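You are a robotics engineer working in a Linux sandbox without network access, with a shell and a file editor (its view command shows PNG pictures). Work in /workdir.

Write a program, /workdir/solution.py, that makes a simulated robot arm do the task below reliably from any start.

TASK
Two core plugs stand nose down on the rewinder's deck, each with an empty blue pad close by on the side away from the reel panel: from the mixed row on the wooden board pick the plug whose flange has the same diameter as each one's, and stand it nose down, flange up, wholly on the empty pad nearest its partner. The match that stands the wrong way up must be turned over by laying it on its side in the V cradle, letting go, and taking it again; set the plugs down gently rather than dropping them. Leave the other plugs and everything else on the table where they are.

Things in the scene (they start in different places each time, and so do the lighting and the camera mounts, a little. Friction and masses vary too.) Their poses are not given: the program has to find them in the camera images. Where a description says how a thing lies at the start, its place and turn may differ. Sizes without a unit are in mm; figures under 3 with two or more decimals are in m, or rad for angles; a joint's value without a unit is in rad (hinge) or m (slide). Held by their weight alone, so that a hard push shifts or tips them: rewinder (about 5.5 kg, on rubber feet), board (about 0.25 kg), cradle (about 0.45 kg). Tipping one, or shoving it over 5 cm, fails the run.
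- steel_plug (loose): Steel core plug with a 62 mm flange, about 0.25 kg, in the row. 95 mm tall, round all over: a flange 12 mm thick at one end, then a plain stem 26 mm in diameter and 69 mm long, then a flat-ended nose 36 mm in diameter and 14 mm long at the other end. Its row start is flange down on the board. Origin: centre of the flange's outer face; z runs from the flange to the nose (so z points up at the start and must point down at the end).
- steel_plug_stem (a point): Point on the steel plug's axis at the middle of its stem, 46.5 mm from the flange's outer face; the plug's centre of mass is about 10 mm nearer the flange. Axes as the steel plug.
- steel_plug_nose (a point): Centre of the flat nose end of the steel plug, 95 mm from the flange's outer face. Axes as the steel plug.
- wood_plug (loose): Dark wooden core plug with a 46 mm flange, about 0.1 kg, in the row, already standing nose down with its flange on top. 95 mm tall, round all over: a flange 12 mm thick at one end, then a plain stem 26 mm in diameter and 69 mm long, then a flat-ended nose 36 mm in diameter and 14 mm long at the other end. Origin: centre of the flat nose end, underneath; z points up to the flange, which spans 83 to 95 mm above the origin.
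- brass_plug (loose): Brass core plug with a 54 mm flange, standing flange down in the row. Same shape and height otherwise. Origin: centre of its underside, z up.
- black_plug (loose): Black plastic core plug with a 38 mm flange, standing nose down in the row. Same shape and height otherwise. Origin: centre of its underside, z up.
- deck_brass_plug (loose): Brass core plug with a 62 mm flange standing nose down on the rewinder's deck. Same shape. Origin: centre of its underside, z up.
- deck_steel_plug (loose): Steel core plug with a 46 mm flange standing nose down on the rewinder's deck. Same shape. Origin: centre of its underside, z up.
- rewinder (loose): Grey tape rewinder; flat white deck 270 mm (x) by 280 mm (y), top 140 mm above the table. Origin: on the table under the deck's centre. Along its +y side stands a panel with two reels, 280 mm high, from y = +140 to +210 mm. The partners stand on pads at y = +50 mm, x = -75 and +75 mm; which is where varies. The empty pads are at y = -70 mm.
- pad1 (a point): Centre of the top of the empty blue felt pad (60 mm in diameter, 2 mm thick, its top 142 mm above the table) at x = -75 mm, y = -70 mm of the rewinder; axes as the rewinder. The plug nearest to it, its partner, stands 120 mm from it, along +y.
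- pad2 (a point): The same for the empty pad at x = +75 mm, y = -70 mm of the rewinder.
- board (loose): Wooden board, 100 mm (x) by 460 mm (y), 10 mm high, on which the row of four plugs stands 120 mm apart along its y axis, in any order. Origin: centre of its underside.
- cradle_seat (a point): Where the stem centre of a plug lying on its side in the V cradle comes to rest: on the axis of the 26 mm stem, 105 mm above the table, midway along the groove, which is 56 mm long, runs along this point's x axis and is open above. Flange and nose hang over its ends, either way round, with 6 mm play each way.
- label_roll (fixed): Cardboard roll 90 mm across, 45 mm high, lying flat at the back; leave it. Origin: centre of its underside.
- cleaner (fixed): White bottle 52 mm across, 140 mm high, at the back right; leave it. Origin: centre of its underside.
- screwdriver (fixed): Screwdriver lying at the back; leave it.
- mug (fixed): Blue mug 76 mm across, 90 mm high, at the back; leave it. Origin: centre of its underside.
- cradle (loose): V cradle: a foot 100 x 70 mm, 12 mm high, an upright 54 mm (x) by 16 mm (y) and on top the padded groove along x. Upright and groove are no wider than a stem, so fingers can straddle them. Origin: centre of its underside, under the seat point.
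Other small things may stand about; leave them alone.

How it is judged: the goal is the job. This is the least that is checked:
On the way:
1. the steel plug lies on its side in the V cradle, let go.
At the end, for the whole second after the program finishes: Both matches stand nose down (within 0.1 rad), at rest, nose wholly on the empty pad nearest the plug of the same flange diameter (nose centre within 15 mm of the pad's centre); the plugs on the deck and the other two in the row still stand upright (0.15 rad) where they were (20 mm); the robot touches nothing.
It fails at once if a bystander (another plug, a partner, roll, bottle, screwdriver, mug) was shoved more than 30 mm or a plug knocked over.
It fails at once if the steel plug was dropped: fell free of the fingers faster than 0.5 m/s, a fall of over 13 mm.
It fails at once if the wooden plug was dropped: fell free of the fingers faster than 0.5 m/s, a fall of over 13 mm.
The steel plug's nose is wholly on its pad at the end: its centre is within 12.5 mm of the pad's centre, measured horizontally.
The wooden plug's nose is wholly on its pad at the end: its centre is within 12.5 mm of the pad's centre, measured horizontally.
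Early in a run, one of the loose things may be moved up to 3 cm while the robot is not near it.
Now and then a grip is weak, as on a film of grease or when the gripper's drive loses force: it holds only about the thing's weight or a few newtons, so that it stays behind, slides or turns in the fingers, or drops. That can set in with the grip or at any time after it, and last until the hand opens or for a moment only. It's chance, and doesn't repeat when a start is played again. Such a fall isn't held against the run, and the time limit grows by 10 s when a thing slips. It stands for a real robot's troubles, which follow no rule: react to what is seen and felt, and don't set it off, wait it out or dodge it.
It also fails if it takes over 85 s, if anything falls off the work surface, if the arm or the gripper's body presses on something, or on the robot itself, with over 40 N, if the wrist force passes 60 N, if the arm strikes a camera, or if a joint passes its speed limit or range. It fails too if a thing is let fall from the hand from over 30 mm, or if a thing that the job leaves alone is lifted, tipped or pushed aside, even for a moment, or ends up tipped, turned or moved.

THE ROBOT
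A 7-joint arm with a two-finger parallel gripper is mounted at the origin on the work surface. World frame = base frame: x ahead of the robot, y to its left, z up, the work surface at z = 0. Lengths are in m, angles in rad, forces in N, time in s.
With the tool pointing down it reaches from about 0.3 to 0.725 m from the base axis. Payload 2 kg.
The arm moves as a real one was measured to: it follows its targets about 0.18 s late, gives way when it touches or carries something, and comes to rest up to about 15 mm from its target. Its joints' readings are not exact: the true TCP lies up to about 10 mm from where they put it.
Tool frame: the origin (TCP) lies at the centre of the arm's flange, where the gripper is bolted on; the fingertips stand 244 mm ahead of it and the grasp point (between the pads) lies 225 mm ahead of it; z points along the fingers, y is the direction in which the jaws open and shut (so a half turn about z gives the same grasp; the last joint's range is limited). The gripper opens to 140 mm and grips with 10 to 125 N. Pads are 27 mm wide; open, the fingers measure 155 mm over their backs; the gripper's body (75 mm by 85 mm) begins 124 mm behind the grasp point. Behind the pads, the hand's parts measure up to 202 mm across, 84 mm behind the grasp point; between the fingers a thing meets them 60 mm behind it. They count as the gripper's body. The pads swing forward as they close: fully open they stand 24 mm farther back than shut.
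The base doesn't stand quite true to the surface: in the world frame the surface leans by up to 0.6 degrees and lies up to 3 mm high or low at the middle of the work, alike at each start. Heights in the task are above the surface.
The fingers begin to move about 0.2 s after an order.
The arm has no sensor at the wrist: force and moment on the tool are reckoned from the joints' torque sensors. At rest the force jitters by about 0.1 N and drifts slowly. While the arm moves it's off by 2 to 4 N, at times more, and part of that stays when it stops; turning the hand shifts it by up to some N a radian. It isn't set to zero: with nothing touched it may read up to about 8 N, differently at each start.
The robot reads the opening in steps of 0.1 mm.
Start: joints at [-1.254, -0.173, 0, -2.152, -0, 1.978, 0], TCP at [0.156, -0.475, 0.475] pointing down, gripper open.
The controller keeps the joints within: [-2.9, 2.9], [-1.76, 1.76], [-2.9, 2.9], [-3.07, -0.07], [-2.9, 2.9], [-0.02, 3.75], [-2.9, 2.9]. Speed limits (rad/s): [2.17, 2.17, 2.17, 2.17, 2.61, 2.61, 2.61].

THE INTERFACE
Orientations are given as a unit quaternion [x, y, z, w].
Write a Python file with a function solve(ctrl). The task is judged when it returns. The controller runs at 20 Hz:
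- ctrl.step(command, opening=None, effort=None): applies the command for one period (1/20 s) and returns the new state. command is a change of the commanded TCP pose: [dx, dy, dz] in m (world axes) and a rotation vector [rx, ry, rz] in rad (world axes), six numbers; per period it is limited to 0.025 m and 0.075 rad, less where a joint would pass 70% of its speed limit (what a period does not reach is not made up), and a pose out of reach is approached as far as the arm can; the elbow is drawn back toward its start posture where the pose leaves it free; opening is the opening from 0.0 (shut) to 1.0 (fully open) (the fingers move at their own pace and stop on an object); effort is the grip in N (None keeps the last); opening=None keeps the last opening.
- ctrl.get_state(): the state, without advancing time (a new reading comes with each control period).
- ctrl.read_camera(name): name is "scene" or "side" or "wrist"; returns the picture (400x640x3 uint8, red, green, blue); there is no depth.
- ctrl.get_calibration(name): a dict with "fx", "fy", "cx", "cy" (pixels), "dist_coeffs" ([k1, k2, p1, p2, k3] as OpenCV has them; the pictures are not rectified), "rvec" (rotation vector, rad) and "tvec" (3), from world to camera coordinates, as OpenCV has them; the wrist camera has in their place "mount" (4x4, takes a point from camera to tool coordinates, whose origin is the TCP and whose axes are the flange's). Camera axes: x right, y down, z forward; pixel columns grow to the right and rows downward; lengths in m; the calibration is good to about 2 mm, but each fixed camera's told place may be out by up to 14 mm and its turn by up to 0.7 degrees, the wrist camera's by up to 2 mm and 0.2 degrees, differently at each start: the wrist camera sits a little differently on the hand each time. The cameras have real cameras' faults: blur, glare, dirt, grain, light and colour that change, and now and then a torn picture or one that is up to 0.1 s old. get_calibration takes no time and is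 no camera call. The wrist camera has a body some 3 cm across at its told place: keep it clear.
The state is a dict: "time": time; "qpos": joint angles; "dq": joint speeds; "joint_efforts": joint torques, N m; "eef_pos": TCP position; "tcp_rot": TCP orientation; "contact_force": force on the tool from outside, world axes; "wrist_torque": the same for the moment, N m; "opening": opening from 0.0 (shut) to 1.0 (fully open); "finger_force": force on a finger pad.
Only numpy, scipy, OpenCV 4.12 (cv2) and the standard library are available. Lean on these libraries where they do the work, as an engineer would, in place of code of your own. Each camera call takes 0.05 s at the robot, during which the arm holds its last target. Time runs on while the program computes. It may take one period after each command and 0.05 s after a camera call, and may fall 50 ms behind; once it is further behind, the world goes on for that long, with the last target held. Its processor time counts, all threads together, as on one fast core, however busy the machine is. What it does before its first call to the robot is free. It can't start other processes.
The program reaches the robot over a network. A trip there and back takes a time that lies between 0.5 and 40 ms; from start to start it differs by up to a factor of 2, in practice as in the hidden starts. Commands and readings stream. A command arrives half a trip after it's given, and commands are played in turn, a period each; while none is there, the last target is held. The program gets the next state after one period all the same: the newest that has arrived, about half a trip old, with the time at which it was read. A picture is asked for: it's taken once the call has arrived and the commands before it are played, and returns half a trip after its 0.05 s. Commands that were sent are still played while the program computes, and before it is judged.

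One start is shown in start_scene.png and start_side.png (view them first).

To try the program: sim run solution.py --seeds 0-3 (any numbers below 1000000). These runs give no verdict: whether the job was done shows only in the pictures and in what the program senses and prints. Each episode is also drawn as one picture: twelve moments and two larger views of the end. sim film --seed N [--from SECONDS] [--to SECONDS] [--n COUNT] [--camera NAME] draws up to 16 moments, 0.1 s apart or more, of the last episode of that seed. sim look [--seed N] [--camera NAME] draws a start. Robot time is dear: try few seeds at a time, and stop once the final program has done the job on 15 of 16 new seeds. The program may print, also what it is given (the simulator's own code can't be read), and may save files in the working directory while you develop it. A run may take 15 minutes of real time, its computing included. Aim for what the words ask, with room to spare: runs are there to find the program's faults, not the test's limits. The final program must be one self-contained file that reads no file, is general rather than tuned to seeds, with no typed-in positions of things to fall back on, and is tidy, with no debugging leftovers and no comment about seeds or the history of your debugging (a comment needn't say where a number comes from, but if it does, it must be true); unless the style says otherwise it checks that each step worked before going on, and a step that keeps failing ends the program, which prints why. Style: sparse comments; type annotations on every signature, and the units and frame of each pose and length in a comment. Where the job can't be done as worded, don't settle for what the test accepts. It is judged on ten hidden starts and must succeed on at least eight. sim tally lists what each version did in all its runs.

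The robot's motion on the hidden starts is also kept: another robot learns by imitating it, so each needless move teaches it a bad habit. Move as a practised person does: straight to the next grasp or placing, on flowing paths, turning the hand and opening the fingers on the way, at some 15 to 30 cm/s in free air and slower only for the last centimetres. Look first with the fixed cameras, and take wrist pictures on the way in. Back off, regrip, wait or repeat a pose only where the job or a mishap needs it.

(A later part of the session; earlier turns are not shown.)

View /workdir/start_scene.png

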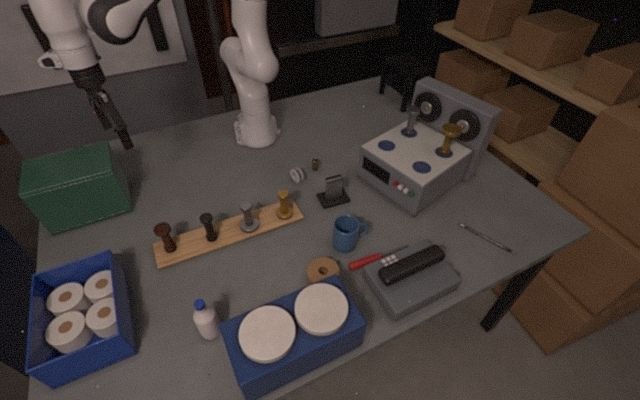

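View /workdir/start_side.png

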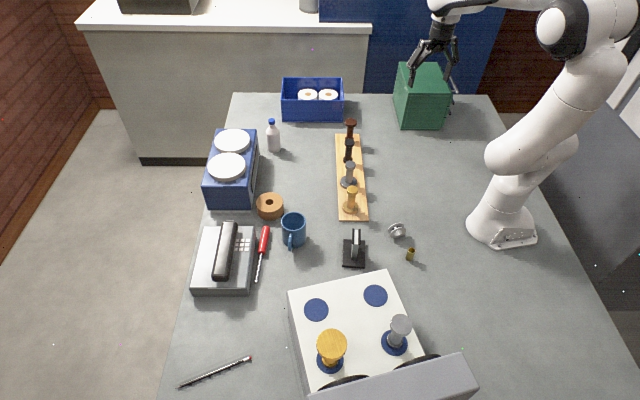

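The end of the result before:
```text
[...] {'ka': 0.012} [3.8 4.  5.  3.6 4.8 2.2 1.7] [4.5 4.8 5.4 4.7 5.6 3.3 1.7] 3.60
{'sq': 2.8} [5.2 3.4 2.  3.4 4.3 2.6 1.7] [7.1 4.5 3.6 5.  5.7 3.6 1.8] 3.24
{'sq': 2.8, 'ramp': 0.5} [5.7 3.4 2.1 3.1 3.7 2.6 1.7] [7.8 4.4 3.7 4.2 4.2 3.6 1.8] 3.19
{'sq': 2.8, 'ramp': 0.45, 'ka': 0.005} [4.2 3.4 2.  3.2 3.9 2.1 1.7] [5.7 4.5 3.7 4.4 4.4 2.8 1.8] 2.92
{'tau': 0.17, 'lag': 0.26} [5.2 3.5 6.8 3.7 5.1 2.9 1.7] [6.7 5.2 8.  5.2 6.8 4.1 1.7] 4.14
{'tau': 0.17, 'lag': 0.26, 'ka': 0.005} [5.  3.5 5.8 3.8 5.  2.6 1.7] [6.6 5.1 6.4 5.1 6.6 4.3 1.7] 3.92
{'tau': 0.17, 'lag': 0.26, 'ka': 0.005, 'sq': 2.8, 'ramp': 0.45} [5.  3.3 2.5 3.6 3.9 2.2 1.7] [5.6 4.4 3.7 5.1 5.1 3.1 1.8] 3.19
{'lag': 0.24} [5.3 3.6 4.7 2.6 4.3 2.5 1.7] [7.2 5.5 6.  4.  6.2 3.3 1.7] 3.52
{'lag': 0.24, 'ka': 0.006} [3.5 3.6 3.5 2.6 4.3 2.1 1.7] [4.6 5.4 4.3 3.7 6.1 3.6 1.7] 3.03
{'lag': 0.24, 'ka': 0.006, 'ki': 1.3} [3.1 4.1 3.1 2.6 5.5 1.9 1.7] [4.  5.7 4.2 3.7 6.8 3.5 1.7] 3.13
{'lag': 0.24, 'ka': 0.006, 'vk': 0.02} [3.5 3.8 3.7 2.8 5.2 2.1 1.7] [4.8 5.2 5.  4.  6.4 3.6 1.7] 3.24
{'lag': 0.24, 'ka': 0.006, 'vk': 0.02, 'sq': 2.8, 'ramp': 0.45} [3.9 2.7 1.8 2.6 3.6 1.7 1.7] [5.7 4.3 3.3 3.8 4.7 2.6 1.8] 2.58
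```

```bash
cd /workdir; cp p2_task.py p2_old.py; python3 - <<'E'
s=open('p1_vision.py').read()
s=s.replace("""corners((-0.02, knuckle, tip - 0.07), (0.02, knuckle + 0.022, tip - 0.055)),""","""corners((-0.017, knuckle, tip - 0.08), (0.017, knuckle + 0.022, tip - 0.068)),""")
s=s.replace("        self.eye = pose[:3, 3]\n","        self.pose, self.eye = pose, pose[:3, 3]\n")
s=s.replace('''            fits.append(refine(view, pads_outline, pose @ make_pose((0, -EMPTY_PAD_Y, 0)), ON_TABLE))
''','''            start = pose @ make_pose((0, -EMPTY_PAD_Y, 0))
            fits.append(search(view, pads_outline, turned(start, (-0.04, 0.0, 0.04)),
                               grid(0.008, 0.002), ON_TABLE, 1))
''')
s=s.replace('''def find_cradle(view: View) -> Array:
    """The cradle's pose, from the light strip between the groove's two dark rails."""
    step = 0.002
''','''def find_cradle(view: View, rewinder: Array) -> Array:
    """The cradle's pose, from the light strip between the groove's two dark rails."""
    view.place(view.pose, [transform(rewinder, corners(-DECK_HALF * (1, 1, 0), DECK_HALF))])
    step = 0.002
''')
s=s.replace("PAD_RADIUS, PAD_TOP, DECK_TOP = 0.030, 0.142, 0.140\n","DECK_HALF = np.array([0.135, 0.140, 0.140])  # half width, half depth, height\nPAD_RADIUS, PAD_TOP = 0.030, 0.142\n").replace("DECK_HALF","DECK")
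open('p1_vision.py','w').write(s)
E
cat > p2_task.py <<'E'


# ---------------------------------------------------------------- the arm

# A hand vector is (x, y, z, yaw, tilt): the grasp point in the world (m), the heading of the
# tool's x axis, and how far the fingers swing from straight down towards that heading (rad).
PERIOD, LAG = 0.05, 0.24  # s
TRAVEL_SPEED, TURN_SPEED, TOUCH_SPEED = 0.19, 0.75, 0.022  # a stroke's mean m/s, rad/s, m/s
GRIP_FORCE, BUMP_FORCE = 60.0, 32.0  # N
# Modified Denavit-Hartenberg a (m), d (m) and alpha (rad) of each link.
LINKS = ((0, 0.333, 0), (0, 0, -np.pi / 2), (0, 0.316, np.pi / 2), (0.0825, 0, np.pi / 2),
         (-0.0825, 0.384, -np.pi / 2), (0, 0, np.pi / 2), (0.088, 0.107, np.pi / 2))
# True minus read joint angles (rad), fitted to wrist pictures of still things.
JOINT_OFFSETS = np.array([0.0, -0.014, 0.009, -0.012, 0.018, 0.008, -0.003])
# The drives, as they matched a recorded motion: stiffness and damping at the joints and at the
# flange (SI units), and the joints' dry friction (N m).
JOINT_STIFFNESS = np.diag([40, 30, 50, 25, 35, 25, 10])
JOINT_DAMPING = np.diag([6.2, 6.1, 6.6, 6.2, 3.8, 2.9, 1.6])
FLANGE_STIFFNESS, FLANGE_DAMPING = np.diag([400] * 3 + [16] * 3), np.diag([46] * 3 + [2.5] * 3)
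FRICTION = np.array([0.2, 1.17, 0.2, 1.3, 1.2, 0.44, 0.56])


class PlugLost(Exception):
    """The plug is not in the fingers, or not where it was thought to rest."""


def flange_jacobian(joints: Array) -> Array:
    """6x7 matrix from joint rates to the TCP's speed and rate of turn, world axes."""
    frames = [np.eye(4)]
    for (a, d, alpha), angle in zip(LINKS, joints):
        c, s, ca, sa = np.cos(angle), np.sin(angle), np.cos(alpha), np.sin(alpha)
        frames.append(frames[-1] @ [[c, -s, 0, a], [s * ca, c * ca, -sa, -d * sa],
                                    [s * sa, c * sa, ca, d * ca], [0, 0, 0, 1]])
    axes, origins = np.array(frames)[1:, :3, 2], np.array(frames)[1:, :3, 3]
    return np.c_[np.cross(axes, origins[-1] - origins), axes].T


def tool_rotation(hand: Array) -> Rotation:
    return Rotation.from_euler("ZYX", [hand[3], -hand[4], np.pi])


def difference(hand: Array, point: Array, rotation: Rotation) -> Array:
    """Shift (m) and turn (rad), world axes, from a grasp point and rotation to a hand vector."""
    return np.r_[hand[:3] - point, (tool_rotation(hand) * rotation.inv()).as_rotvec()]


def shifted(hand: Array, ahead: float = 0.0, left: float = 0.0, up: float = 0.0) -> Array:
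    """The hand vector moved along its heading, to the left of it and upwards (m)."""
    return np.r_[transform(make_pose(hand[:3], hand[3]), (ahead, left, up)), hand[3:]]


def at_height(hand: Array, height: float) -> Array:
    """The hand vector with its grasp point at a world height (m)."""
    return np.r_[hand[:2], height, hand[3:]]


def eased(phase: float) -> float:
    """Share of a stroke done at a phase: smooth start, steady middle, smooth stop."""
    ramp = 0.42
    near = max(min(phase, 1 - phase), 0.0)
    rising = min(near, ramp)
    share = (near - rising / 2 - ramp * np.sin(np.pi * rising / ramp) / (2 * np.pi)) / (1 - ramp)
    return share if phase < 0.5 else 1 - share


class Arm:
    """Plays overlapping strokes of the hand vector and makes up for friction and sag."""

    def __init__(self, ctrl: Any) -> None:
        self.ctrl = ctrl
        self.wrist = ctrl.get_calibration("wrist")
        self.read(ctrl.get_state())
        # The commanded TCP pose, world frame (m).
        self.sent_point = np.array(self.state["eef_pos"])
        self.sent_rotation = Rotation.from_quat(self.state["tcp_rot"])
        self.goal = np.r_[self.grasp_point, heading(self.tool[:, 0]), 0.0]
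        self.strokes: list[tuple[float, float, Array]] = []  # start (s), duration (s), change
        self.clock = self.last_tick = 0.0
        self.history = [(self.state["time"], self.goal)]
        # Shift (m) and turn (rad) at the grasp point, world axes: tracking error, its integral,
        # the planned rate (per s), and which of the six are fed back.
        self.error, self.trim, self.speed = np.zeros((3, 6))
        self.feedback = np.ones(6)
        self.rubbing = np.zeros(7)  # -1..1: which way each joint's friction is being overcome
        self.opening = FULL_OPENING  # ordered, m
        self.least_width = 0.0  # m; fingers closer than this have lost their load

    def read(self, state: dict[str, Any]) -> None:
        """Take in a state; tool is the TCP pose, grasp_point is in the world (m), width in m."""
        self.state = state
        self.jacobian = flange_jacobian(state["qpos"])
        offset = self.jacobian @ JOINT_OFFSETS
        self.rotation = Rotation.from_rotvec(offset[3:]) * Rotation.from_quat(state["tcp_rot"])
        self.tool = make_pose(state["eef_pos"] + offset[:3])
        self.tool[:3, :3] = self.rotation.as_matrix()
        self.grasp_point = transform(self.tool, GRASP_POINT)
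        self.width = state["opening"] * FULL_OPENING

    @property
    def reference(self) -> Array:
        return self.goal - sum(change * (1 - eased((self.clock - start) / duration))
                               for start, duration, change in self.strokes)

    @property
    def time_left(self) -> float:
        return max([0.0] + [start + duration - self.clock for start, duration, _ in self.strokes])

    def lead(self, hand: Array) -> Array:
        """Shift (m) and turn (rad), world axes, by which the command must lead the hand vector."""
        previous, elapsed = self.history[-1][1], self.clock - self.last_tick
        speed = difference(hand, previous[:3], tool_rotation(previous)) / elapsed
        acceleration = (speed - self.speed) / elapsed
        self.speed, self.last_tick = speed, self.clock
        self.history = self.history[-15:] + [(self.state["time"], hand)]
        times, hands = zip(*self.history)
        due = np.array([np.interp(times[-1] - LAG, times, part) for part in np.transpose(hands)])
        self.error = difference(due, self.grasp_point, self.rotation)
        error = self.feedback * self.error
        calm = 1 / (1 + np.linalg.norm(hand[:3] - due[:3]) / 0.01)
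        limit = np.repeat([0.025, 0.08], 3)
        self.trim = np.clip(self.trim + 2.0 * calm * PERIOD * error, -limit, limit)

        flange = self.jacobian
        stiffness = JOINT_STIFFNESS + flange.T @ FLANGE_STIFFNESS @ flange
        damping = JOINT_DAMPING + flange.T @ FLANGE_DAMPING @ flange
        jacobian = flange.copy()
        jacobian[:3] += np.cross(flange[3:].T, self.rotation.apply(GRASP_POINT)).T
        inverse = np.linalg.pinv(jacobian, 0.02)
        # The controller moves the elbow by itself, so that part of the rates is the measured one.
        rates = self.state["dq"] + inverse @ (speed - jacobian @ self.state["dq"])
        self.rubbing = np.clip(self.rubbing + (rates + 4 * inverse @ error) * PERIOD / 0.0012, -1, 1)
        torque = 0.9 * FRICTION * self.rubbing + (damping - 0.13 * stiffness) @ rates
        return (self.trim + 0.006 * acceleration
                + jacobian @ (np.linalg.solve(stiffness, torque) - JOINT_OFFSETS))

    def tick(self) -> None:
        self.clock += PERIOD
        hand = self.reference
        self.strokes = [stroke for stroke in self.strokes if stroke[0] + stroke[1] > self.clock]
        lead = self.lead(hand)
        rotation = Rotation.from_rotvec(lead[3:]) * tool_rotation(hand)
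        command = np.r_[hand[:3] + lead[:3] - rotation.apply(GRASP_POINT) - self.sent_point,
                        (rotation * self.sent_rotation.inv()).as_rotvec()]
        command /= max(1.0, np.linalg.norm(command[:3]) / 0.024, np.linalg.norm(command[3:]) / 0.072)
        self.sent_point += command[:3]
        self.sent_rotation = Rotation.from_rotvec(command[3:]) * self.sent_rotation
        self.read(self.ctrl.step(command, self.opening / FULL_OPENING, GRIP_FORCE))
        if np.linalg.norm(self.state["contact_force"]) > BUMP_FORCE:
            raise StepFailed("the hand ran into something")
        if self.width < self.least_width:
            self.least_width = 0.0
            raise PlugLost("it slipped out of the fingers")

    def aim(self, hand: Array, duration: float | None = None) -> None:
        """Add a stroke to a hand vector; it blends with the strokes still under way."""
        change = hand - self.goal
        if duration is None:
            swing = (tool_rotation(hand).as_matrix() - tool_rotation(self.goal).as_matrix()) @ GRASP_POINT
            distance = max(np.linalg.norm(change[:3]), 0.8 * np.linalg.norm(change[:3] - swing))
            duration = max(distance / TRAVEL_SPEED, 2.7 * np.sqrt(distance),
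                           np.linalg.norm(change[3:]) / TURN_SPEED, 0.25)
        self.strokes.append((self.clock, duration, change))
        self.goal = hand.copy()

    def finish(self, overlap: float = 0.0) -> None:
        """Play the strokes, returning overlap (s) early so that the next one blends in."""
        while self.time_left > overlap + 1e-6:
            self.tick()

    def move(self, hand: Array, overlap: float = 0.0) -> None:
        self.aim(hand)
        self.finish(overlap)

    def wait(self, seconds: float) -> None:
        for _ in range(round(seconds / PERIOD)):
            self.tick()

    def settle(self, tolerance: Sequence[float]) -> None:
        """Finish the strokes and give the hand time to come within x, y, z tolerances (m)."""
        self.finish()
        for _ in range(16):
            if np.linalg.norm((self.goal[:3] - self.grasp_point) / tolerance) < 1:
                break
            self.tick()

    def brake(self) -> None:
        """Bring the strokes under way to a smooth stop."""
        duration = 0.4
        stop = self.reference + np.r_[self.speed[:3], 0.0, 0.0] * duration / 2
        self.goal, self.strokes = self.reference, []
        self.aim(stop, duration)

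    def lower_until_touch(self, hand: Array) -> bool:
        """Come down on a hand vector, and a little past it, until something bears the load."""
        slow_zone, beyond = 0.009, 0.022  # m
        self.move(shifted(hand, up=slow_zone - 0.003), 0.3)
        self.aim(shifted(hand, up=-beyond), (slow_zone + beyond) / TOUCH_SPEED)
        deadline = self.clock + self.time_left + LAG
        felt = [(self.state["contact_force"][2], -self.error[2])]  # upward force (N), hold-up (m)
        free, touched = np.array(felt[0]), False
        while self.clock < deadline and not touched:
            self.tick()
            felt.append((self.state["contact_force"][2], -self.error[2]))
            if self.grasp_point[2] - hand[2] > slow_zone:
                free = np.median(felt[-10:], 0)
            else:
                self.feedback[2] = 0.0
            force, held_up = np.min(felt[-2:], 0) - free
            touched = force > 2.5 and force + 500 * held_up > 7.0
        self.goal, self.strokes = np.r_[self.grasp_point, hand[3:]], []
        self.history = [(self.state["time"], self.goal)]
        self.speed[:] = 0.0
        self.feedback[2] = 1.0
        return touched

    def close(self) -> None:
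        self.opening = 0.0
        self.wait(0.3)
        for _ in range(20):
            before = self.width
            self.tick()
            if before - self.width < 3e-4:
                break

    def open(self, width: float) -> None:
        """Open to a width (m), returning as soon as the fingers are well on their way."""
        start, self.opening, self.least_width = self.width, width, 0.0
        for _ in range(20):
            self.tick()
            if self.width > min(start + 0.012, width - 0.003):
                return
        raise StepFailed("the gripper does not open")

    def photograph(self) -> tuple[View, Array]:
        """A wrist picture, placed in the tool frame, and the TCP pose it was taken from."""
        before = self.tool
        image = self.ctrl.read_camera("wrist")
        self.clock += PERIOD
        self.read(self.ctrl.get_state())
        tool = make_pose((before[:3, 3] + self.tool[:3, 3]) / 2)
        tool[:3, :3] = Rotation.from_matrix([before[:3, :3], self.tool[:3, :3]]).mean().as_matrix()
        return View(image, self.wrist, self.wrist["mount"], finger_solids(self.width)), tool


# ---------------------------------------------------------------- grips and places

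# A hold is a plug's pose in the tool frame. A direction is that of a plug's axis, as an angle
# (rad) from straight down towards the hand's heading: 0 is nose down, pi is nose up.
# A station is a distance (m) along the plug's axis from the flange's outer face.
STEEPEST_TILT = 1.25  # rad
ROW_CLEARANCE = 0.150  # m above the table at which the grasp point passes over standing plugs
TRUSTED = 0.38  # least support of a fit that is acted on


@dataclass(frozen=True)
class Grip:
    slant: float  # rad from the fingers' direction to the plug's axis, towards the tool's x
    station: float  # m; where the fingers' centre line crosses the axis
    depth: float  # m by which the fingertips reach past that point
    diameter: float  # m, of the part that is gripped
    opening: float  # m, for getting on and off

    @property
    def hold(self) -> Array:
        crossing = make_pose((0, 0, FINGERTIP - 0.001 - self.depth), 0.0, self.slant)
        return crossing @ make_pose((0, 0, -self.station))


@dataclass(frozen=True)
class Place:
    """Where a plug rests, and the heading of the hand that puts it there or takes it."""
    point: Array  # world, m; the plug's axis passes through it
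    station: float  # m; which point of the axis that is
    yaw: float
    direction: float

    def hand(self, hold: Array) -> Array:
        hand = np.r_[self.point, self.yaw, wrap(self.direction - slant_of(hold))]
        hand[:3] -= tool_rotation(hand).apply(transform(hold, self.station * UP) - GRASP_POINT)
        return hand


def slant_of(hold: Array) -> float:
    return float(np.arctan2(hold[0, 2], hold[2, 2]))


def is_lying(pose: Array) -> bool:
    return abs(pose[2, 2]) < 0.7


def centre_of(pose: Array) -> Array:
    """The middle of a plug's stem (m) in the pose's outer frame."""
    return transform(pose, STEM_MIDDLE * UP)


def resting_place(pose: Array, upright_yaw: float) -> Place:
    """The place of a plug at a pose; a lying one sets the hand's heading, within the wrist's range."""
    centre, axis = centre_of(pose), pose[:3, 2]
    yaw = wrap(heading(axis), heading(centre) - 1.0, np.pi) if is_lying(pose) else upright_yaw
    direction = np.arctan2(axis[0] * np.cos(yaw) + axis[1] * np.sin(yaw), -axis[2])
    return Place(centre, STEM_MIDDLE, yaw, direction)


def choose_grip(plug: Plug, pose: Array, place: Place) -> Grip:
    """Two slanted grips on the stem, each followed by a quarter turn, turn a plug over."""
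    if is_lying(pose):
        opening = 0.080 if place.point[2] > SEAT_HEIGHT / 2 else 0.060
        return Grip(np.copysign(np.radians(58), place.direction), 0.054, 0.012, 2 * STEM_RADIUS, opening)
    if pose[2, 2] > 0:
        return Grip(np.radians(144), 0.0355, 0.010, 2 * STEM_RADIUS, 0.064)
    return Grip(0.0, 0.0, 0.036, plug.flange, plug.flange + 0.030)


def lying(centre: Array, yaw: float, droop: float = 0.0) -> Array:
    """Pose of a plug with its stem's middle at a world point (m) and its nose towards yaw."""
    return make_pose(centre, yaw, np.pi / 2 + droop) @ make_pose(-STEM_MIDDLE * UP)


def fixed_view(ctrl: Any, name: str, frames: int) -> View:
    calibration = ctrl.get_calibration(name)
    world_to_camera = make_pose(np.ravel(calibration["tvec"]))
    world_to_camera[:3, :3] = Rotation.from_rotvec(np.ravel(calibration["rvec"])).as_matrix()
    image = np.mean([ctrl.read_camera(name) for _ in range(frames)], 0, dtype=np.float32)
    return View(image, calibration, np.linalg.inv(world_to_camera))


# ---------------------------------------------------------------- the job

class Job:
    def __init__(self, ctrl: Any) -> None:
        scene, side = fixed_view(ctrl, "scene", 3), fixed_view(ctrl, "side", 2)
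        self.plugs = find_row([scene, side])  # where each plug rests, or rested last
        self.rewinder, self.pad_x = find_rewinder(side)
        self.cradle = find_cradle(side, self.rewinder)
        self.row_yaw = wrap(heading(centre_of(self.plugs[BRASS]) - centre_of(self.plugs[BLACK])),
                            self.deck_yaw, np.pi)
        self.arm = Arm(ctrl)
        self.hold = np.eye(4)
        self.cradled: set[Plug] = set()
        self.done: list[Plug] = []
        self.astride = False  # the open fingers are still on either side of the plug

    @property
    def deck_yaw(self) -> float:
        """Heading from the reel panel towards the empty pads."""
        return heading(-self.rewinder[:, 1])

    def run(self) -> None:
        for plug in (STEEL, WOOD):
            self.deliver(plug)
            self.done.append(plug)
        self.arm.finish()
        self.arm.wait(LAG)

    def deliver(self, plug: Plug) -> None:
        for _ in range(6):
            try:
                if self.take(plug) and self.carry(plug) and self.is_on_pad(plug):
                    return
            except PlugLost as mishap:
                print(f"Looking for the {plug.name}: {mishap}.")
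                self.find_again(plug)
        raise StepFailed(f"the {plug.name} is still not on its pad after six grips")

    # ------------------------------------------------------------ looking

    def in_world(self, view: View, tool: Array, held: Plug | None = None) -> View:
        """Place a wrist picture, taken at a TCP pose, in the world frame."""
        carried = finger_solids(self.arm.width) + (held.solids(self.hold) if held else [])
        placed = [solid for plug in self.done for solid in plug.solids(self.plugs[plug])]
        view.place(tool @ self.arm.wrist["mount"], [transform(tool, s) for s in carried] + placed)
        return view

    def has_slipped(self, plug: Plug, view: View) -> bool:
        """Measure the hold in a picture placed in the tool frame; whether it has changed."""
        slack = (0.006, 0.003, 0.004, 0.01, 0.06, 0.01)
        fit = search(view, plug.outline, [self.hold], grid(0.006, 0.002, (0, 2)), slack, 1)
        if fit.support < 0.55:
            pivot = make_pose(GRASP_POINT)
            starts = [pivot @ make_pose((0, 0, 0), 0.0, turn) @ np.linalg.inv(pivot) @ self.hold
                      for turn in np.arange(-1.2, 1.21, 0.15)]
            wider = search(view, plug.outline, starts, grid(0.04, 0.002, (0, 2)), slack, 5)
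            fit = max(fit, wider, key=lambda candidate: candidate.merit)
        if fit.support < TRUSTED:
            raise PlugLost("it is not seen in the fingers")
        slid = np.linalg.norm(centre_of(fit.pose) - centre_of(self.hold))
        swung = abs(wrap(slant_of(fit.pose) - slant_of(self.hold)))
        self.hold = fit.pose
        slipped = slid > 0.007 or swung > 0.14
        if slipped:
            print(f"The {plug.name} moved in the fingers by {1000 * slid:.0f} mm and {swung:.2f} rad.")
        return slipped

    def locate(self, plug: Plug, reach: float) -> None:
        """Update a resting plug's pose, which is known to within reach (m)."""
        pose = self.plugs[plug]
        starts, slack = [pose], (0.02, 0.02, 0.006, 0, 0, 0)
        if is_lying(pose):
            droop = -np.arcsin(pose[2, 2])
            starts = [lying(centre_of(pose), heading(pose[:, 2]) + turn, droop) for turn in (-0.1, 0, 0.1)]
            slack = (0.02, 0.02, 0.006, 0.03, 0.03, 0.1)
        for _ in range(2):
            view = self.in_world(*self.arm.photograph())
            fit = search(view, plug.outline, starts, grid(reach, 0.002), slack)
            if fit.support > TRUSTED and fit.seen > 0.4:
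                self.plugs[plug] = fit.pose
                return
        raise PlugLost("it is not where it was expected")

    def find_again(self, plug: Plug) -> None:
        """Look from above for a plug that stayed behind, fell or toppled."""
        arm = self.arm
        arm.brake()
        arm.open(0.10)
        self.astride = False
        last_seen = arm.grasp_point
        above = np.r_[last_seen[:2], 0.30, wrap(self.deck_yaw, arm.goal[3], np.pi), 0.0]
        arm.move(at_height(arm.goal, max(arm.goal[2] + 0.05, 0.2)), 0.3)
        for ahead, left in ((0.03, 0), (-0.1, 0.12), (-0.1, -0.12), (0.2, -0.1), (0.2, 0.1)):
            arm.move(shifted(above, ahead, left))
            arm.wait(0.2)
            fit = self.sweep(plug, self.in_world(*arm.photograph()))
            if fit is not None:
                self.plugs[plug] = fit.pose
                return
        raise StepFailed(f"the {plug.name} cannot be found")

    def sweep(self, plug: Plug, view: View) -> Fit | None:
        """Search a downward picture for a plug standing or lying on the table, deck or cradle."""
        droop = np.arctan((plug.flange / 2 - NOSE_RADIUS) / (PLUG_LENGTH - FLANGE_END))
        rise = plug.flange / 2 - (STEM_MIDDLE - FLANGE_END) * np.sin(droop)
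        slack, tipping = (0.02, 0.02, 0.008, 0, 0, 0), (0.02, 0.02, 0.008, 0.05, 0.05, 0.2)
        seat = transform(self.cradle, SEAT_HEIGHT * UP)
        in_groove = [lying(seat, heading(sign * self.cradle[:, 0])) for sign in (1, -1)]
        fits = [search(view, plug.outline, in_groove, grid(0.02, 0.002), tipping)]
        coarse = view.halved()
        for floor in (BOARD_TOP / 2, DECK[2]):
            spots = grid(0.3, 0.004) + np.r_[view.eye[:2], floor]
            on_deck = np.all(abs(transform(np.linalg.inv(self.rewinder), spots)[:, :2]) < DECK[:2], 1)
            spots = spots[(on_deck == (floor == DECK[2])) & view.visible(*view.project(spots + rise * UP))]
            for other, pose in self.plugs.items():
                if other != plug:
                    spots = spots[np.linalg.norm(spots[:, :2] - pose[:2, 3], axis=1) > 0.035]
            if len(spots):
                middle = spots.mean(0)
                upright = [standing(middle, nose_up) for nose_up in (True, False)]
                fallen = [lying(middle + rise * UP, yaw, droop) for yaw in np.arange(0, 2 * np.pi, 0.21)]
                for starts, freedom in ((upright, slack), (fallen, tipping)):
                    rough = search(coarse, plug.outline, starts, spots - middle, freedom, 8)
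                    fits.append(refine(view, plug.outline, rough.pose, freedom))
        best = max(fits, key=lambda fit: fit.merit)
        return best if best.support > 0.48 and best.seen > 0.5 else None

    def is_on_pad(self, plug: Plug) -> bool:
        """Withdraw from a plug just stood on its pad, and check it on the way."""
        arm = self.arm
        self.astride = False
        arm.move(arm.goal + np.r_[arm.rotation.apply((0, 0, -0.075)), 0.0, 0.0], 0.25)
        view = self.in_world(*arm.photograph())
        arm.tick()
        pads = search(view, pads_outline, [self.rewinder], grid(0.02, 0.002), (0.02, 0.02, 0.01, 0, 0, 0.02), 1)
        pad = transform(pads.pose, (self.pad_x[plug], EMPTY_PAD_Y, PAD_TOP))
        arm.tick()
        fit = search(view, plug.outline, [standing(pad, False)], grid(0.024, 0.002), (0.02, 0.02, 0.001, 0, 0, 0), 2)
        if fit.support < TRUSTED:
            raise PlugLost("it does not stand on its pad")
        self.plugs[plug] = fit.pose
        return bool(np.linalg.norm(fit.pose[:2, 3] - pad[:2]) < 0.009)

    # ------------------------------------------------------------ taking

    def take(self, plug: Plug) -> bool:
        """Grip a resting plug; False if the grip came out wrong and was let go again."""
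        arm = self.arm
        place = resting_place(self.plugs[plug], self.row_yaw)
        grip = choose_grip(plug, self.plugs[plug], place)
        hold = grip.hold
        hold[1, 3] = self.hold[1, 3]  # where the wrist camera sees the middle of the jaws
        hand = place.hand(hold)
        arm.opening = grip.opening
        if self.astride:
            arm.move(hand)
        else:
            top = max(solid[:, 2].max() for solid in plug.solids(self.plugs[plug]))
            hover = at_height(shifted(hand, -0.02), max(ROW_CLEARANCE, top + 0.045))
            arm.finish(0.3)
            if np.linalg.norm(hover[:2] - arm.goal[:2]) > 0.08:
                arm.move(shifted(hover, up=0.05), 0.6)
            arm.move(hover)
        arm.wait(0.15)
        self.locate(plug, 0.02 if self.astride else 0.058)
        pose = self.plugs[plug]
        if is_lying(pose) and np.linalg.norm(centre_of(pose) - transform(self.cradle, SEAT_HEIGHT * UP)) < 0.02:
            self.cradled.add(plug)
        hand = resting_place(pose, self.row_yaw).hand(hold)
        if not self.astride:
            arm.aim(at_height(hand, arm.goal[2]), 0.55)
            arm.wait(min(10 * np.linalg.norm(hand[:2] - arm.grasp_point[:2]) - 0.2, 0.4))
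            arm.aim(hand, 1.1)
        else:
            arm.aim(hand)
        arm.settle((0.0025, 0.0025, 0.003))
        arm.close()
        self.astride = True
        if abs(arm.width - grip.diameter + 0.002) > 0.005 or arm.state["finger_force"] < GRIP_FORCE / 4:
            print(f"Bad grip on the {plug.name}: {1000 * arm.width:.0f} mm, {arm.state['finger_force']:.0f} N.")
            arm.open(grip.opening)
            return False
        arm.least_width = 0.6 * grip.diameter
        taken = np.linalg.inv(arm.tool) @ pose
        self.hold = make_pose((taken[0, 3], hold[1, 3], taken[2, 3]), 0.0, slant_of(taken))
        return True

    # ------------------------------------------------------------ carrying and setting down

    def pad_place(self, plug: Plug) -> Place:
        """The hand always leans away from the reel panel."""
        yaw = self.deck_yaw + (np.pi if slant_of(self.hold) < -0.4 else 0.0)
        return Place(transform(self.rewinder, (self.pad_x[plug], EMPTY_PAD_Y, PAD_TOP)), PLUG_LENGTH, yaw, 0.0)

    def cradle_place(self) -> Place:
        yaw = wrap(heading(self.cradle[:, 0]), self.deck_yaw, np.pi)
        direction = np.copysign(np.pi / 2, wrap(slant_of(self.hold), np.pi / 2))
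        return Place(transform(self.cradle, SEAT_HEIGHT * UP), STEM_MIDDLE, yaw, direction)

    def can_reach(self, place: Place) -> bool:
        return abs(place.hand(self.hold)[4]) < STEEPEST_TILT

    def goes_to_pad(self, plug: Plug) -> bool:
        turned_over = plug in self.cradled or not plug.starts_nose_up
        return turned_over and self.can_reach(self.pad_place(plug))

    def carry(self, plug: Plug) -> bool:
        """Lift the held plug and set it down where its hold allows; whether that is its pad."""
        arm = self.arm
        origin = resting_place(self.plugs[plug], arm.goal[3])
        start = arm.grasp_point[2]
        height = self.pad_place(plug).hand(self.hold)[2] + 0.035 if self.goes_to_pad(plug) else 0.18
        arm.aim(at_height(arm.goal, max(height, start + 0.04)))
        while arm.time_left > 0 and arm.grasp_point[2] < start + 0.012:
            arm.tick()
        if self.has_slipped(plug, arm.photograph()[0]):
            arm.brake()
            if self.can_reach(origin) and self.set_down(plug, origin, 0.012):
                return False
            arm.aim(at_height(arm.goal, height))
        arm.finish(0.45)
        for _ in range(5):
            if self.goes_to_pad(plug):
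                if self.stand_on_pad(plug):
                    return True
            elif self.can_reach(self.cradle_place()):
                if self.lay_in_cradle(plug):
                    return False
            elif self.put_back(plug, origin):
                return False
        raise StepFailed(f"the {plug.name} could not be set down")

    def stand_on_pad(self, plug: Plug) -> bool:
        arm = self.arm
        viewpoint = shifted(self.pad_place(plug).hand(self.hold), up=0.04)
        viewpoint[:3] -= 0.05 * self.rewinder[:3, 1]
        arm.move(viewpoint)
        arm.wait(0.15)
        view, tool = arm.photograph()
        if self.has_slipped(plug, view):
            return False
        fit = search(self.in_world(view, tool, plug), pads_outline, [self.rewinder], grid(0.058, 0.002),
                     (0.02, 0.02, 0.008, 0.005, 0.005, 0.1))
        if fit.support < 0.5 or fit.seen < 0.15:
            return False
        self.rewinder = fit.pose
        return self.set_down(plug, self.pad_place(plug), 0.022)

    def lay_in_cradle(self, plug: Plug) -> bool:
        arm = self.arm
        seat = self.cradle_place().hand(self.hold)
        # From these spots the camera sees the groove past the plug, with the hand already turned.
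        spots = [(0.22, 0.0), (0.14, 0.08), (0.14, -0.08), (0.10, 0.09), (0.10, -0.09)]
        if seat[4] > -0.6:
            spots = [(0.0, 0.09), (0.0, -0.09)]
        arm.move(min((shifted(seat, ahead, left, 0.075) for ahead, left in spots),
                     key=lambda v: np.linalg.norm(v[:2] - arm.goal[:2]) + np.linalg.norm(v[:2] - seat[:2])))
        arm.wait(0.25)
        view, tool = arm.photograph()
        if self.has_slipped(plug, view):
            return False
        fit = search(self.in_world(view, tool, plug), cradle_outline, turned(self.cradle, (-0.08, 0, 0.08)),
                     grid(0.058, 0.002), (0.02, 0.02, 0.005, 0, 0, 0.2), 4)
        if fit.support < TRUSTED or fit.seen < 0.2:
            return False
        self.cradle = fit.pose
        groove = transform(fit.pose, rectangle(0.027, 0.0063, GROOVE_FLOOR, (8, 4))[0])
        if view.visible(*view.project(groove)).mean() < 0.7:
            return False
        return self.set_down(plug, self.cradle_place(), 0.038)

    def put_back(self, plug: Plug, origin: Place) -> bool:
        if not self.can_reach(origin):
            raise StepFailed(f"the {plug.name} has turned too far in the fingers to be set down")
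        self.arm.move(at_height(origin.hand(self.hold), self.arm.goal[2]))
        return (not self.has_slipped(plug, self.arm.photograph()[0])) and self.set_down(plug, origin, 0.02)

    def set_down(self, plug: Plug, place: Place, approach: float) -> bool:
        """Lower the plug from an approach height (m) and let go, but only if it rests rightly."""
        arm = self.arm
        hand = place.hand(self.hold)
        arm.aim(shifted(hand, up=approach))
        if abs(np.cos(place.direction)) < 0.5:
            arm.settle((0.003, 0.004, 0.05))
        else:
            arm.finish(0.15)
        touched = arm.lower_until_touch(hand)
        slipped = self.has_slipped(plug, arm.photograph()[0])
        pose = arm.tool @ self.hold
        miss = transform(pose, place.station * UP) - place.point
        lean = abs(wrap(arm.goal[4] + slant_of(self.hold) - place.direction))
        if (touched or slipped) and np.linalg.norm(miss[:2]) < 0.008 and miss[2] < 0.007 and lean < 0.15:
            if abs(np.cos(place.direction)) < 0.5:
                self.plugs[plug] = lying(centre_of(pose), heading(pose[:, 2]))
            else:
                self.plugs[plug] = make_pose(pose[:3, 3], 0.0, np.pi - place.direction)
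            arm.open(min(arm.width + 0.056, plug.flange + 0.03))
            return True
        print(f"The {plug.name} did not come to rest rightly; lifting it again.")
        arm.move(shifted(arm.goal, up=0.06), 0.2)
        return False


def solve(ctrl: Any) -> None:
    cv2.setNumThreads(1)
    try:
        Job(ctrl).run()
    except StepFailed as failure:
        print(f"Stopped: {failure}.")
E
python3 - <<'E'
s=open('/workdir/p1_vision.py').read()
s=s.replace('''    def project(self, points''','''    def halved(self) -> View:
        """The same view at half the resolution."""
        (fx, _, cx), (_, fy, cy), _ = self.matrix / 2
        small = View(cv2.pyrDown(self.image), {"fx": fx, "fy": fy, "cx": cx, "cy": cy, "dist_coeffs": 0},
                     self.pose)
        small.free_depth = np.ascontiguousarray(self.free_depth[::2, ::2])
        return small

    def project(self, points''')
open('/workdir/p1_vision.py','w').write(s)
s=open('/workdir/dbg.py').read()
s=s.replace("r = o(self, *a, **k); s = self.state","r = o(self, *a, **k); s = self.state\n        if a: r = (r, (1000*(self.grasp_point-a[0][:3])).round(1))")
s=s.replace(" {np.degrees(self.error[3:]).round(1)} q"," q")
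s=s.replace("_L['fits'].append(","_L['obs'].append((name, len(_L['pics'])-1, f.pose, view.pose, f.support, f.seen))\n        _L['fits'].append(").replace("'fixed': []","'obs': []")
open('/workdir/dbg.py','w').write(s)
E
sh mk.sh; sim run dev.py --seeds 0-3
```

```text
seed 0: ran (40.57 s, 1.7 s of it while the program computed)
  peaks (forces smoothed over 0.04 s; joint_speed as a share of its limit): {'wrist_N': 8.39, 'joint_speed': 0.69}
  printed:
    3.1 steel  sup 0.56 seen 0.92 d [21.5 -8.6 11.7] [ 0. -0. -0.] at [ 533.4 -478.1   21.7] 0.11s
    5.0 close -> None width 23.7 ff 59 F [ 2.2  1.7 -9.8] err [-0.9  0.8  0.6] q [-0.6  0.5  0.  -1.9 -1.1  2.6  1.8]
    5.5 steel  sup 0.54 seen 0.55 d [ 0.7 -2.4 -2. ] [ 0.2 -0.   0.1] at [-21.5  -2.4 259.6] 0.06s
    5.5 steel  sup 0.47 seen 0.56 d [-0.3 -1.9  3.4] [ 0.  -4.8  0. ] at [-22.5  -1.9 265. ] 0.13s
    8.3 steel  sup 0.66 seen 0.54 d [-0.3  0.1 -0.6] [ 0.  -0.1  0. ] at [-21.7  -2.3 259.1] 0.03s
    8.3 cradle sup 0.68 seen 0.62 d [ 10.3 -28.8   0.7] [ 0.   0.  -2.9] at [403.1 155.4   0.7] 0.07s
    10.8 lower_until_touch -> (np.True_, array([-0.7,  0.3,  0.6])) width 23.2 ff 64 F [-0.6 -0.6  5.6] err [ 1.   0.1 -5.5] q [-0.4  0.2  0.2 -2.4  0.8  1.9  0.6]
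    10.8 steel  sup 0.69 seen 0.51 d [3.9 0.5 3.5] [-0.2  0.3 -0.1] at [-17.8  -1.9 262.6] 0.03s
    13.3 steel  sup 0.73 seen 0.98 d [ 3.4 -1.4  6.3] [-0.8 -0.2 -0.1] at [393.4 200.1 107.4] 0.06s
    15.0 close -> None width 22.6 ff 61 F [ 3.4  2.  -7.6] err [-0.5  0.4 -1.7] q [ 0.2  0.   0.4 -2.4 -0.6  2.   2.4]
    15.4 steel  sup 0.04 seen 0.58 d [ 5.1  2.4 -6. ] [-0. -0.  0.] at [-41.8   0.5 197.3] 0.03s
    15.4 steel  sup 0.70 seen 0.65 d [-12.5  -0.   15.4] [-0.1  1.2  0.2] at [-59.4  -1.9 218.7] 0.14s
    The steel plug moved in the fingers by 19 mm and 0.02 rad.
    Looking for the steel plug: it slipped out of the fingers.
    17.5 steel  sup 0.73 seen 1.00 d [ 5.6 -0.7 -0.1] [-1.  -0.3 -1.2] at [396.1 199.5 105.6] 0.06s
    17.5 steel  sup 0.44 seen 1.00 d [206.5 -49.9  15.6] [-0. -0.  0.] at [616.6  57.6 115.6] 0.14s
    17.5 steel  sup 0.52 seen 1.00 d [-67.5  91.2   4.7] [ -5.2   3.1 103.9] at [388.5 199.1  42.6] 1.20s
    19.7 steel  sup 0.77 seen 1.00 d [-1.   1.4  1.2] [-0.1 -0.   0.6] at [395.1 201.  106.7] 0.09s
    21.5 close -> None width 22.9 ff 60 F [ 3.1  3.3 -9.9] err [ 0.4 -0.6  0.7] q [ 0.5  0.   0.2 -2.4 -0.6  2.   2.4]
    21.9 steel  sup 0.80 seen 0.69 d [ 0.   0.3 -1.9] [ 0.2 -0.3 -0.3] at [-44.8  -1.6 200.3] 0.02s
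    24.3 steel  sup 0.70 seen 0.68 d [ 0.3 -0.1 -0.6] [-0.1 -0.6  0.2] at [-44.5  -1.7 199.7] 0.02s
    24.3 pads_o sup 0.91 seen 0.40 d [ 3.  -5.8  0.2] [-0.  -0.  -0.7] at [482.7 395.3   0.2] 0.03s
    25.8 lower_until_touch -> (np.True_, array([1.3, 1.7, 0.3])) width 22.9 ff 60 F [ 1.6 -0.3  4.1] err [-1.3 -1.7 -6.8] q [ 0.3  0.2 -0.1 -2.2  1.3  2.2  0.9]
    25.8 steel  sup 0.62 seen 0.67 d [-0.1  0.   0. ] [-0.1  0.1  0.1] at [-44.7  -1.6 199.7] 0.02s
    26.8 pads_o sup 0.64 seen 0.79 d [-0.1 -1.1  0.2] [-0.  -0.   0.7] at [482.6 394.2   0.4] 0.02s
    26.9 steel  sup 0.61 seen 1.00 d [ 0.7  1.9 -0.2] [-0. -0.  0.] at [549.1 317.5 237.3] 0.02s
    30.2 wooden sup 0.64 seen 1.00 d [ 10.3 -10.8   2.9] [-0. -0. -0.] at [ 515.8 -360.5  107.9] 0.06s
    31.9 close -> None width 43.9 ff 59 F [ 3.8  2.2 -5.4] err [-0.5  1.  -0. ] q [-0.5  0.4 -0.1 -1.9  0.   2.2  0.9]
    32.4 wooden sup 0.69 seen 0.80 d [-0.9  0.2 -3.4] [ 0.1  0.8 -0. ] at [ -1.8  -1.4 203.9] 0.03s
    36.3 wooden sup 0.72 seen 0.80 d [-0.5  0.  -1.1] [ 0.   0.6 -0. ] at [ -2.4  -1.4 202.8] 0.03s
    36.3 pads_o sup 0.81 seen 0.53 d [ 6.7 -0.7  4.5] [ 0.  -0.2  0.2] at [489.4 394.5   4.7] 0.04s
    37.8 lower_until_touch -> (np.True_, array([ 1.7,  2.1, -4. ])) width 43.9 ff 60 F [1.4 0.4 2.8] err [-1.7 -1.9 -4.2] q [ 0.4 -0.1  0.3 -2.1  0.   2.1  2.4]
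    37.8 wooden sup 0.67 seen 0.80 d [-0.4 -0.1 -0.4] [-0.2  0.4  0. ] at [ -2.7  -1.4 202.4] 0.02s
    38.8 pads_o sup 0.72 seen 0.73 d [-1.5  2.4  6.2] [ 0. -0.  0.] at [487.9 396.9  10.9] 0.02s
    38.9 wooden sup 0.52 seen 1.00 d [ 3.3  2.4 -0.7] [-0. -0. -0.] at [407.2 339.8 246.9] 0.02s
    tag 542753
seed 1: ran (33.12 s, 0.62 s of it while the program computed)
  peaks (forces smoothed over 0.04 s; joint_speed as a share of its limit): {'wrist_N': 9.27, 'joint_speed': 0.69}
  printed:
    3.0 steel  sup 0.56 seen 1.00 d [ 4.  -0.8 11.1] [-0. -0.  0.] at [ 485.  -480.2   21.1] 0.09s
    4.8 close -> None width 23.6 ff 59 F [-0.7 -0.  -0.9] err [-1.   0.5  0.2] q [-0.7  0.4  0.1 -2.  -1.1  2.5  1.9]
    5.3 steel  sup 0.61 seen 0.48 d [ 0.5 -0.4 -1.6] [ 0.2 -0.   0.1] at [-20.6  -0.4 259.9] 0.04s
    7.8 steel  sup 0.74 seen 0.49 d [-0.1 -0.1 -1. ] [0.2 0.9 0.1] at [-20.7  -0.4 258.9] 0.03s
    7.8 cradle sup 0.58 seen 0.81 d [ 27.  -11.   -1.1] [ 0.  -0.  -3.3] at [456.2 132.   -1.1] 0.04s
    10.2 lower_until_touch -> (np.True_, array([0.7, 0.8, 0.7])) width 23.6 ff 60 F [-2.6 -6.   0.1] err [-0.2 -0.6 -5.4] q [-0.5  0.2  0.2 -2.4  1.   2.   0.6]
    10.2 steel  sup 0.66 seen 0.49 d [-0.1  0.1 -0.5] [ 0.  -0.1  0. ] at [-20.8  -0.3 258.4] 0.04s
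    12.8 steel  sup 0.55 seen 0.98 d [ 2.5 -0.7  3. ] [-0.3 -0.   0.5] at [459.5 178.6 107.7] 0.04s
    14.1 close -> None width 22.7 ff 60 F [-0.  -1.3 -1.2] err [-1.4 -0.6 -1.9] q [ 0.3  0.2  0.3 -2.1 -0.6  1.9  2.4]
    14.6 steel  sup 0.78 seen 0.66 d [-1.2  0.8 -2.4] [ 0.1  0.2 -0.2] at [-47.1   0.4 202.1] 0.03s
    17.0 steel  sup 0.80 seen 0.65 d [ 0.2  0.  -0.7] [ 0.  -0.4 -0. ] at [-46.9   0.5 201.4] 0.03s
    17.0 pads_o sup 0.85 seen 0.44 d [0.6 1.3 0.6] [-0.2  0.1 -0.4] at [459.  366.2   0.6] 0.02s
    18.7 lower_until_touch -> (np.True_, array([ 1.4,  2.4, -0.2])) width 22.8 ff 60 F [-1.5 -4.8 -0.6] err [ -1.4  -2.4 -11.4] q [ 0.1  0.2 -0.  -2.2  1.2  2.   0.9]
    18.7 steel  sup 0.81 seen 0.66 d [-0.1 -0.   0.1] [-0.   0.3  0. ] at [-47.    0.5 201.6] 0.02s
    19.7 pads_o sup 0.62 seen 0.79 d [-0.7  0.2 -0.7] [-0.  -0.   0.6] at [458.3 366.3  -0.2] 0.02s
    19.8 steel  sup 0.69 seen 1.00 d [ 1.   2.1 -0.4] [-0. -0.  0.] at [535.3 299.9 236.5] 0.02s
    23.0 wooden sup 0.58 seen 1.00 d [-2.1 -1.2  6. ] [-0. -0. -0.] at [ 487.2 -360.8  111. ] 0.06s
    24.6 close -> None width 43.8 ff 59 F [ 0.5 -3.2 -2.2] err [-0.9  0.1  1.3] q [-0.5  0.3 -0.1 -2.   0.   2.3  1. ]
    25.1 wooden sup 0.73 seen 0.77 d [ 0.   0.2 -0.3] [ 0.2  1.1 -0. ] at [ -0.2   0.6 205.8] 0.02s
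    28.7 wooden sup 0.76 seen 0.78 d [-0.5 -0.1 -1.3] [ 0.1  0.2 -0. ] at [ -0.7   0.5 204.5] 0.04s
    28.7 pads_o sup 0.95 seen 0.53 d [ 5.8 -0.7  3.6] [ 0.  -0.   0.2] at [464.8 365.5   4.2] 0.04s
    30.4 lower_until_touch -> (np.True_, array([ 1.3,  2.3, -4.3])) width 43.8 ff 60 F [-2.5 -2.6  5.6] err [-1.4 -2.2 -5.7] q [ 0.3 -0.2  0.3 -2.2  0.1  2.1  2.1]
    30.4 wooden sup 0.63 seen 0.78 d [-0.6 -0.1 -1. ] [ 0.2  0.3 -0. ] at [ -1.3   0.4 203.5] 0.02s
    31.4 pads_o sup 0.78 seen 0.75 d [-1.4  2.5  4.4] [ 0. -0.  0.] at [463.4 367.9   8.6] 0.02s
    31.4 wooden sup 0.44 seen 1.00 d [ 2.2  2.8 -1.5] [0. 0. 0.] at [391.1 300.9 244.4] 0.01s
    tag 525122
seed 2: ran (35.84 s, 1.67 s of it while the program computed)
  peaks (forces smoothed over 0.04 s; joint_speed as a share of its limit): {'wrist_N': 9.56, 'joint_speed': 0.68}
  printed:
    4.0 steel  sup 0.57 seen 1.00 d [ 13.7 -11.4   6.3] [-0. -0. -0.] at [ 582.1 -175.8   16.3] 0.10s
    5.9 close -> None width 23.8 ff 59 F [-0.2 -0.6 -4.1] err [-1.   0.4  1.4] q [-0.4  0.4  0.3 -2.1 -1.1  2.3  2.1]
    6.4 steel  sup 0.52 seen 0.54 d [-0.2 -2.  -3.9] [-0.1  0.3 -0.1] at [-21.6  -2.  257.4] 0.05s
    6.4 steel  sup 0.52 seen 0.54 d [ 0.4 -1.8 -0.4] [ 0.2 -3.3  0.1] at [-21.   -1.8 260.9] 0.14s
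    9.0 steel  sup 0.63 seen 0.52 d [ 1.1 -0.3 -1.5] [0.2 0.4 0.2] at [-20.5  -2.4 255.9] 0.03s
    9.0 cradle sup 0.57 seen 0.71 d [ 5.2 -2.3 -1.4] [ 0.  -0.  -3.2] at [497.   85.6  -1.4] 0.06s
    11.2 lower_until_touch -> (np.True_, array([-0.8, -0.1,  2. ])) width 23.8 ff 59 F [-2.4 -1.5  0.7] err [ 0.8  0.  -3.4] q [-0.6  0.3  0.3 -2.2  0.8  1.9  0.7]
    11.2 steel  sup 0.64 seen 0.53 d [-0.2  0.   0. ] [ 0.  -0.4  0. ] at [-20.7  -2.4 256. ] 0.03s
    13.8 steel  sup 0.32 seen 1.00 d [ 1.3 -0.4  3.1] [-1.  -0.1  1.6] at [495.  131.7 108.4] 0.04s
    13.8 steel  sup 0.30 seen 1.00 d [ 1.8 -6.2  1.5] [-0.1 -0.   1.1] at [495.5 126.  106.8] 0.05s
    Looking for the steel plug: it is not where it was expected.
    16.1 steel  sup 0.60 seen 1.00 d [ 4.4 -0.8  4.5] [-0.4 -0.   0.1] at [499.  131.3 108.1] 0.06s
    16.1 steel  sup 0.59 seen 1.00 d [151.7  34.4  14.5] [-0. -0. -0.] at [655.4  72.8 114.5] 0.16s
    16.1 steel  sup 0.39 seen 0.47 d [202.1 116.3  -1.7] [ 0.2 -0.2 81.3] at [751.8 155.1  36.1] 1.29s
    18.4 steel  sup 0.65 seen 1.00 d [-1.6  0.4 -0. ] [-0.9 -0.1  1. ] at [497.4 131.7 108.1] 0.08s
    20.1 close -> None width 22.8 ff 61 F [-1.3 -0.9 -3.7] err [-0.2 -0.5 -0.1] q [ 0.4  0.2  0.1 -2.1 -0.6  2.   2.3]
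    20.6 steel  sup 0.59 seen 0.69 d [-0.4  1.  -0.7] [ 0.2 -0.6 -0.4] at [-45.6  -1.4 202. ] 0.02s
    23.0 steel  sup 0.77 seen 0.66 d [ 0.1  0.1 -0.6] [-0.1 -0.2  0.2] at [-45.5  -1.3 201.4] 0.02s
    23.0 pads_o sup 0.89 seen 0.34 d [-12.6 -12.    0. ] [-0.   0.1 -0.6] at [511.6 300.3   0. ] 0.02s
    24.6 lower_until_touch -> (np.True_, array([ 0.8,  1.3, -0.3])) width 22.8 ff 61 F [-1.3 -3.2  0.2] err [ -0.8  -1.3 -11.4] q [-0.   0.2 -0.  -2.2  1.2  2.   0.9]
    24.6 steel  sup 0.75 seen 0.66 d [ 0.  -0.1  0.7] [-0.1  0.1  0.1] at [-45.5  -1.4 202. ] 0.03s
    25.6 pads_o sup 0.55 seen 0.79 d [-0.4 -5.6  2.1] [-0.  -0.   0.1] at [511.2 294.7   2.1] 0.03s
    25.7 steel  sup 0.57 seen 1.00 d [0.1 1.4 1. ] [-0. -0.  0.] at [576.  216.4 240.1] 0.03s
    27.3 wooden sup 0.49 seen 1.00 d [ -3.4 -18.2   1. ] [-0. -0.  0.] at [540.1 -65.2 106. ] 0.05s
    29.1 close -> None width 43.9 ff 59 F [ 0.3 -2.4 -3.6] err [-0.9 -0.6  0.4] q [-0.1  0.2 -0.  -2.2 -0.   2.4  1.2]
    29.6 wooden sup 0.60 seen 0.80 d [-3.  -0.4 -4.8] [ 0.1  1.  -0. ] at [ -2.6  -1.8 202.2] 0.03s
    31.5 wooden sup 0.74 seen 0.79 d [-0.   0.1 -0.2] [ 0.1  0.2 -0. ] at [ -2.7  -1.7 201.9] 0.03s
    31.5 pads_o sup 0.93 seen 0.54 d [ 5.6 -3.   5.3] [-0.  -0.1  0.4] at [517.3 297.3   5.3] 0.03s
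    33.1 lower_until_touch -> (np.True_, array([ 1.5,  1.4, -3.4])) width 43.9 ff 60 F [-3.5 -2.3  4.5] err [-1.5 -1.3 -4.9] q [ 0.3 -0.2  0.2 -2.2  0.   2.1  2.2]
    33.1 wooden sup 0.67 seen 0.78 d [-0.3 -0.2 -0.2] [-0.2  0.8  0. ] at [ -2.9  -1.9 201.7] 0.03s
    34.1 pads_o sup 0.76 seen 0.74 d [-0.9  1.9  5.3] [ 0. -0. -0.] at [516.4 299.2  10.6] 0.03s
    34.2 wooden sup 0.44 seen 1.00 d [ 2.1  1.6 -0.5] [-0. -0. -0.] at [434.7 241.7 247. ] 0.02s
    tag 551382
seed 3: ran (30.56 s, 0.68 s of it while the program computed)
  peaks (forces smoothed over 0.04 s; joint_speed as a share of its limit): {'wrist_N': 9.18, 'joint_speed': 0.67}
  printed:
    4.0 steel  sup 0.52 seen 1.00 d [7.4 3.1 7.8] [-0. -0. -0.] at [ 607.  -203.3   17.8] 0.07s
    5.7 close -> None width 23.5 ff 60 F [ 3.2  0.4 -2. ] err [-2.1 -0.  -0.2] q [-0.2  0.5  0.2 -1.9 -0.9  2.2  2.2]
    6.2 steel  sup 0.56 seen 0.50 d [-1.1 -1.5 -2.4] [ 0.1 -1.   0.1] at [-20.9  -1.5 259.5] 0.04s
    8.6 steel  sup 0.69 seen 0.50 d [-0.  -0.2 -1.6] [-0.1  1.4 -0.1] at [-21.   -1.7 257.8] 0.03s
    8.6 cradle sup 0.78 seen 0.62 d [20.4 -5.6 -2.1] [ 0.  -0.   0.2] at [476.9  24.2  -2.1] 0.06s
    10.9 lower_until_touch -> (np.True_, array([0. , 1.1, 4.9])) width 23.6 ff 60 F [ 0.4 -1.5  4.4] err [-0.  -1.1 -4.7] q [-0.6  0.4  0.2 -2.1  0.7  1.8  0.6]
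    10.9 steel  sup 0.67 seen 0.50 d [-0.  -0.1  0.3] [ 0.1 -0.3  0.1] at [-21.   -1.8 258.1] 0.04s
    13.4 steel  sup 0.75 seen 1.00 d [1.7 0.6 1.9] [-1.1 -0.2  0.5] at [471.1  72.  109.1] 0.06s
    14.5 close -> None width 22.6 ff 61 F [ 1.7  1.1 -2.4] err [-0.9  0.7 -1.1] q [-0.   0.   0.4 -2.4 -0.7  2.1  2.2]
    15.0 steel  sup 0.70 seen 0.65 d [-0.6  0.8 -0.5] [ 0.2 -0.1 -0.3] at [-47.3  -1.  202. ] 0.03s
    17.4 steel  sup 0.76 seen 0.65 d [ 0.2 -0.1 -0.5] [-0.  -0.4  0.1] at [-47.1  -1.1 201.4] 0.04s
    17.4 pads_o sup 0.92 seen 0.45 d [-2.7 -3.1  2.5] [-0.1  0.1 -0.3] at [518.  337.1   2.5] 0.03s
    19.1 lower_until_touch -> (np.True_, array([ 1.8,  2. , -0.3])) width 22.7 ff 61 F [ 0.9 -1.9  4.7] err [ -1.8  -2.  -11.4] q [-0.1  0.3  0.1 -2.   1.1  2.   0.9]
    19.1 steel  sup 0.67 seen 0.66 d [-0.  -0.   0.6] [-0.1  0.1  0.1] at [-47.1  -1.1 202.1] 0.03s
    20.1 pads_o sup 0.64 seen 0.79 d [-1.5 -0.2 -0.8] [-0.  -0.   0.8] at [516.5 336.9   1.8] 0.03s
    20.1 steel  sup 0.66 seen 1.00 d [ 1.6  2.  -0.6] [-0. -0. -0.] at [592.  268.  238.3] 0.02s
    21.8 wooden sup 0.63 seen 1.00 d [7.  1.6 4.1] [-0. -0.  0.] at [609.9 -84.8 109.1] 0.06s
    23.5 close -> None width 43.8 ff 59 F [ 2.1  0.5 -1.3] err [-0.8 -0.6 -0.2] q [-0.1  0.3 -0.  -1.9 -0.   2.3  1.5]
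    23.9 wooden sup 0.64 seen 0.78 d [-0.2  0.4 -0.2] [ 0.3  0.4 -0. ] at [  0.4  -0.7 206.8] 0.03s
    26.1 wooden sup 0.67 seen 0.78 d [-0.3 -0.1 -0.5] [0.  0.1 0. ] at [  0.1  -0.9 206.3] 0.03s
    26.1 pads_o sup 0.92 seen 0.53 d [4.4 1.9 3.9] [ 0.  -0.1  0.4] at [522.4 339.    6.4] 0.03s
    27.8 lower_until_touch -> (np.True_, array([ 0.9,  1.5, -6. ])) width 43.8 ff 60 F [-0.9 -2.9  6.9] err [-0.9 -1.4 -5.7] q [ 0.3 -0.1  0.2 -2.1  0.   2.1  2.1]
    27.8 wooden sup 0.69 seen 0.80 d [-1.3 -0.5 -2.1] [ 0.   0.8 -0. ] at [ -1.3  -1.3 204.2] 0.04s
    28.8 pads_o sup 0.75 seen 0.74 d [-0.9  1.5  5.5] [ 0. -0. -0.] at [521.4 340.5  11.9] 0.04s
    28.9 wooden sup 0.55 seen 1.00 d [ 1.2  2.9 -0.5] [ 0. -0.  0.] at [445.7 275.7 248.5] 0.03s
    tag 533893
seed 0 drawn, picture: /workdir/pics/film_23_0.png
seed 1 drawn, picture: /workdir/pics/film_23_1.png
seed 2 drawn, picture: /workdir/pics/film_23_2.png
seed 3 drawn, picture: /workdir/pics/film_23_3.png
4 run
```

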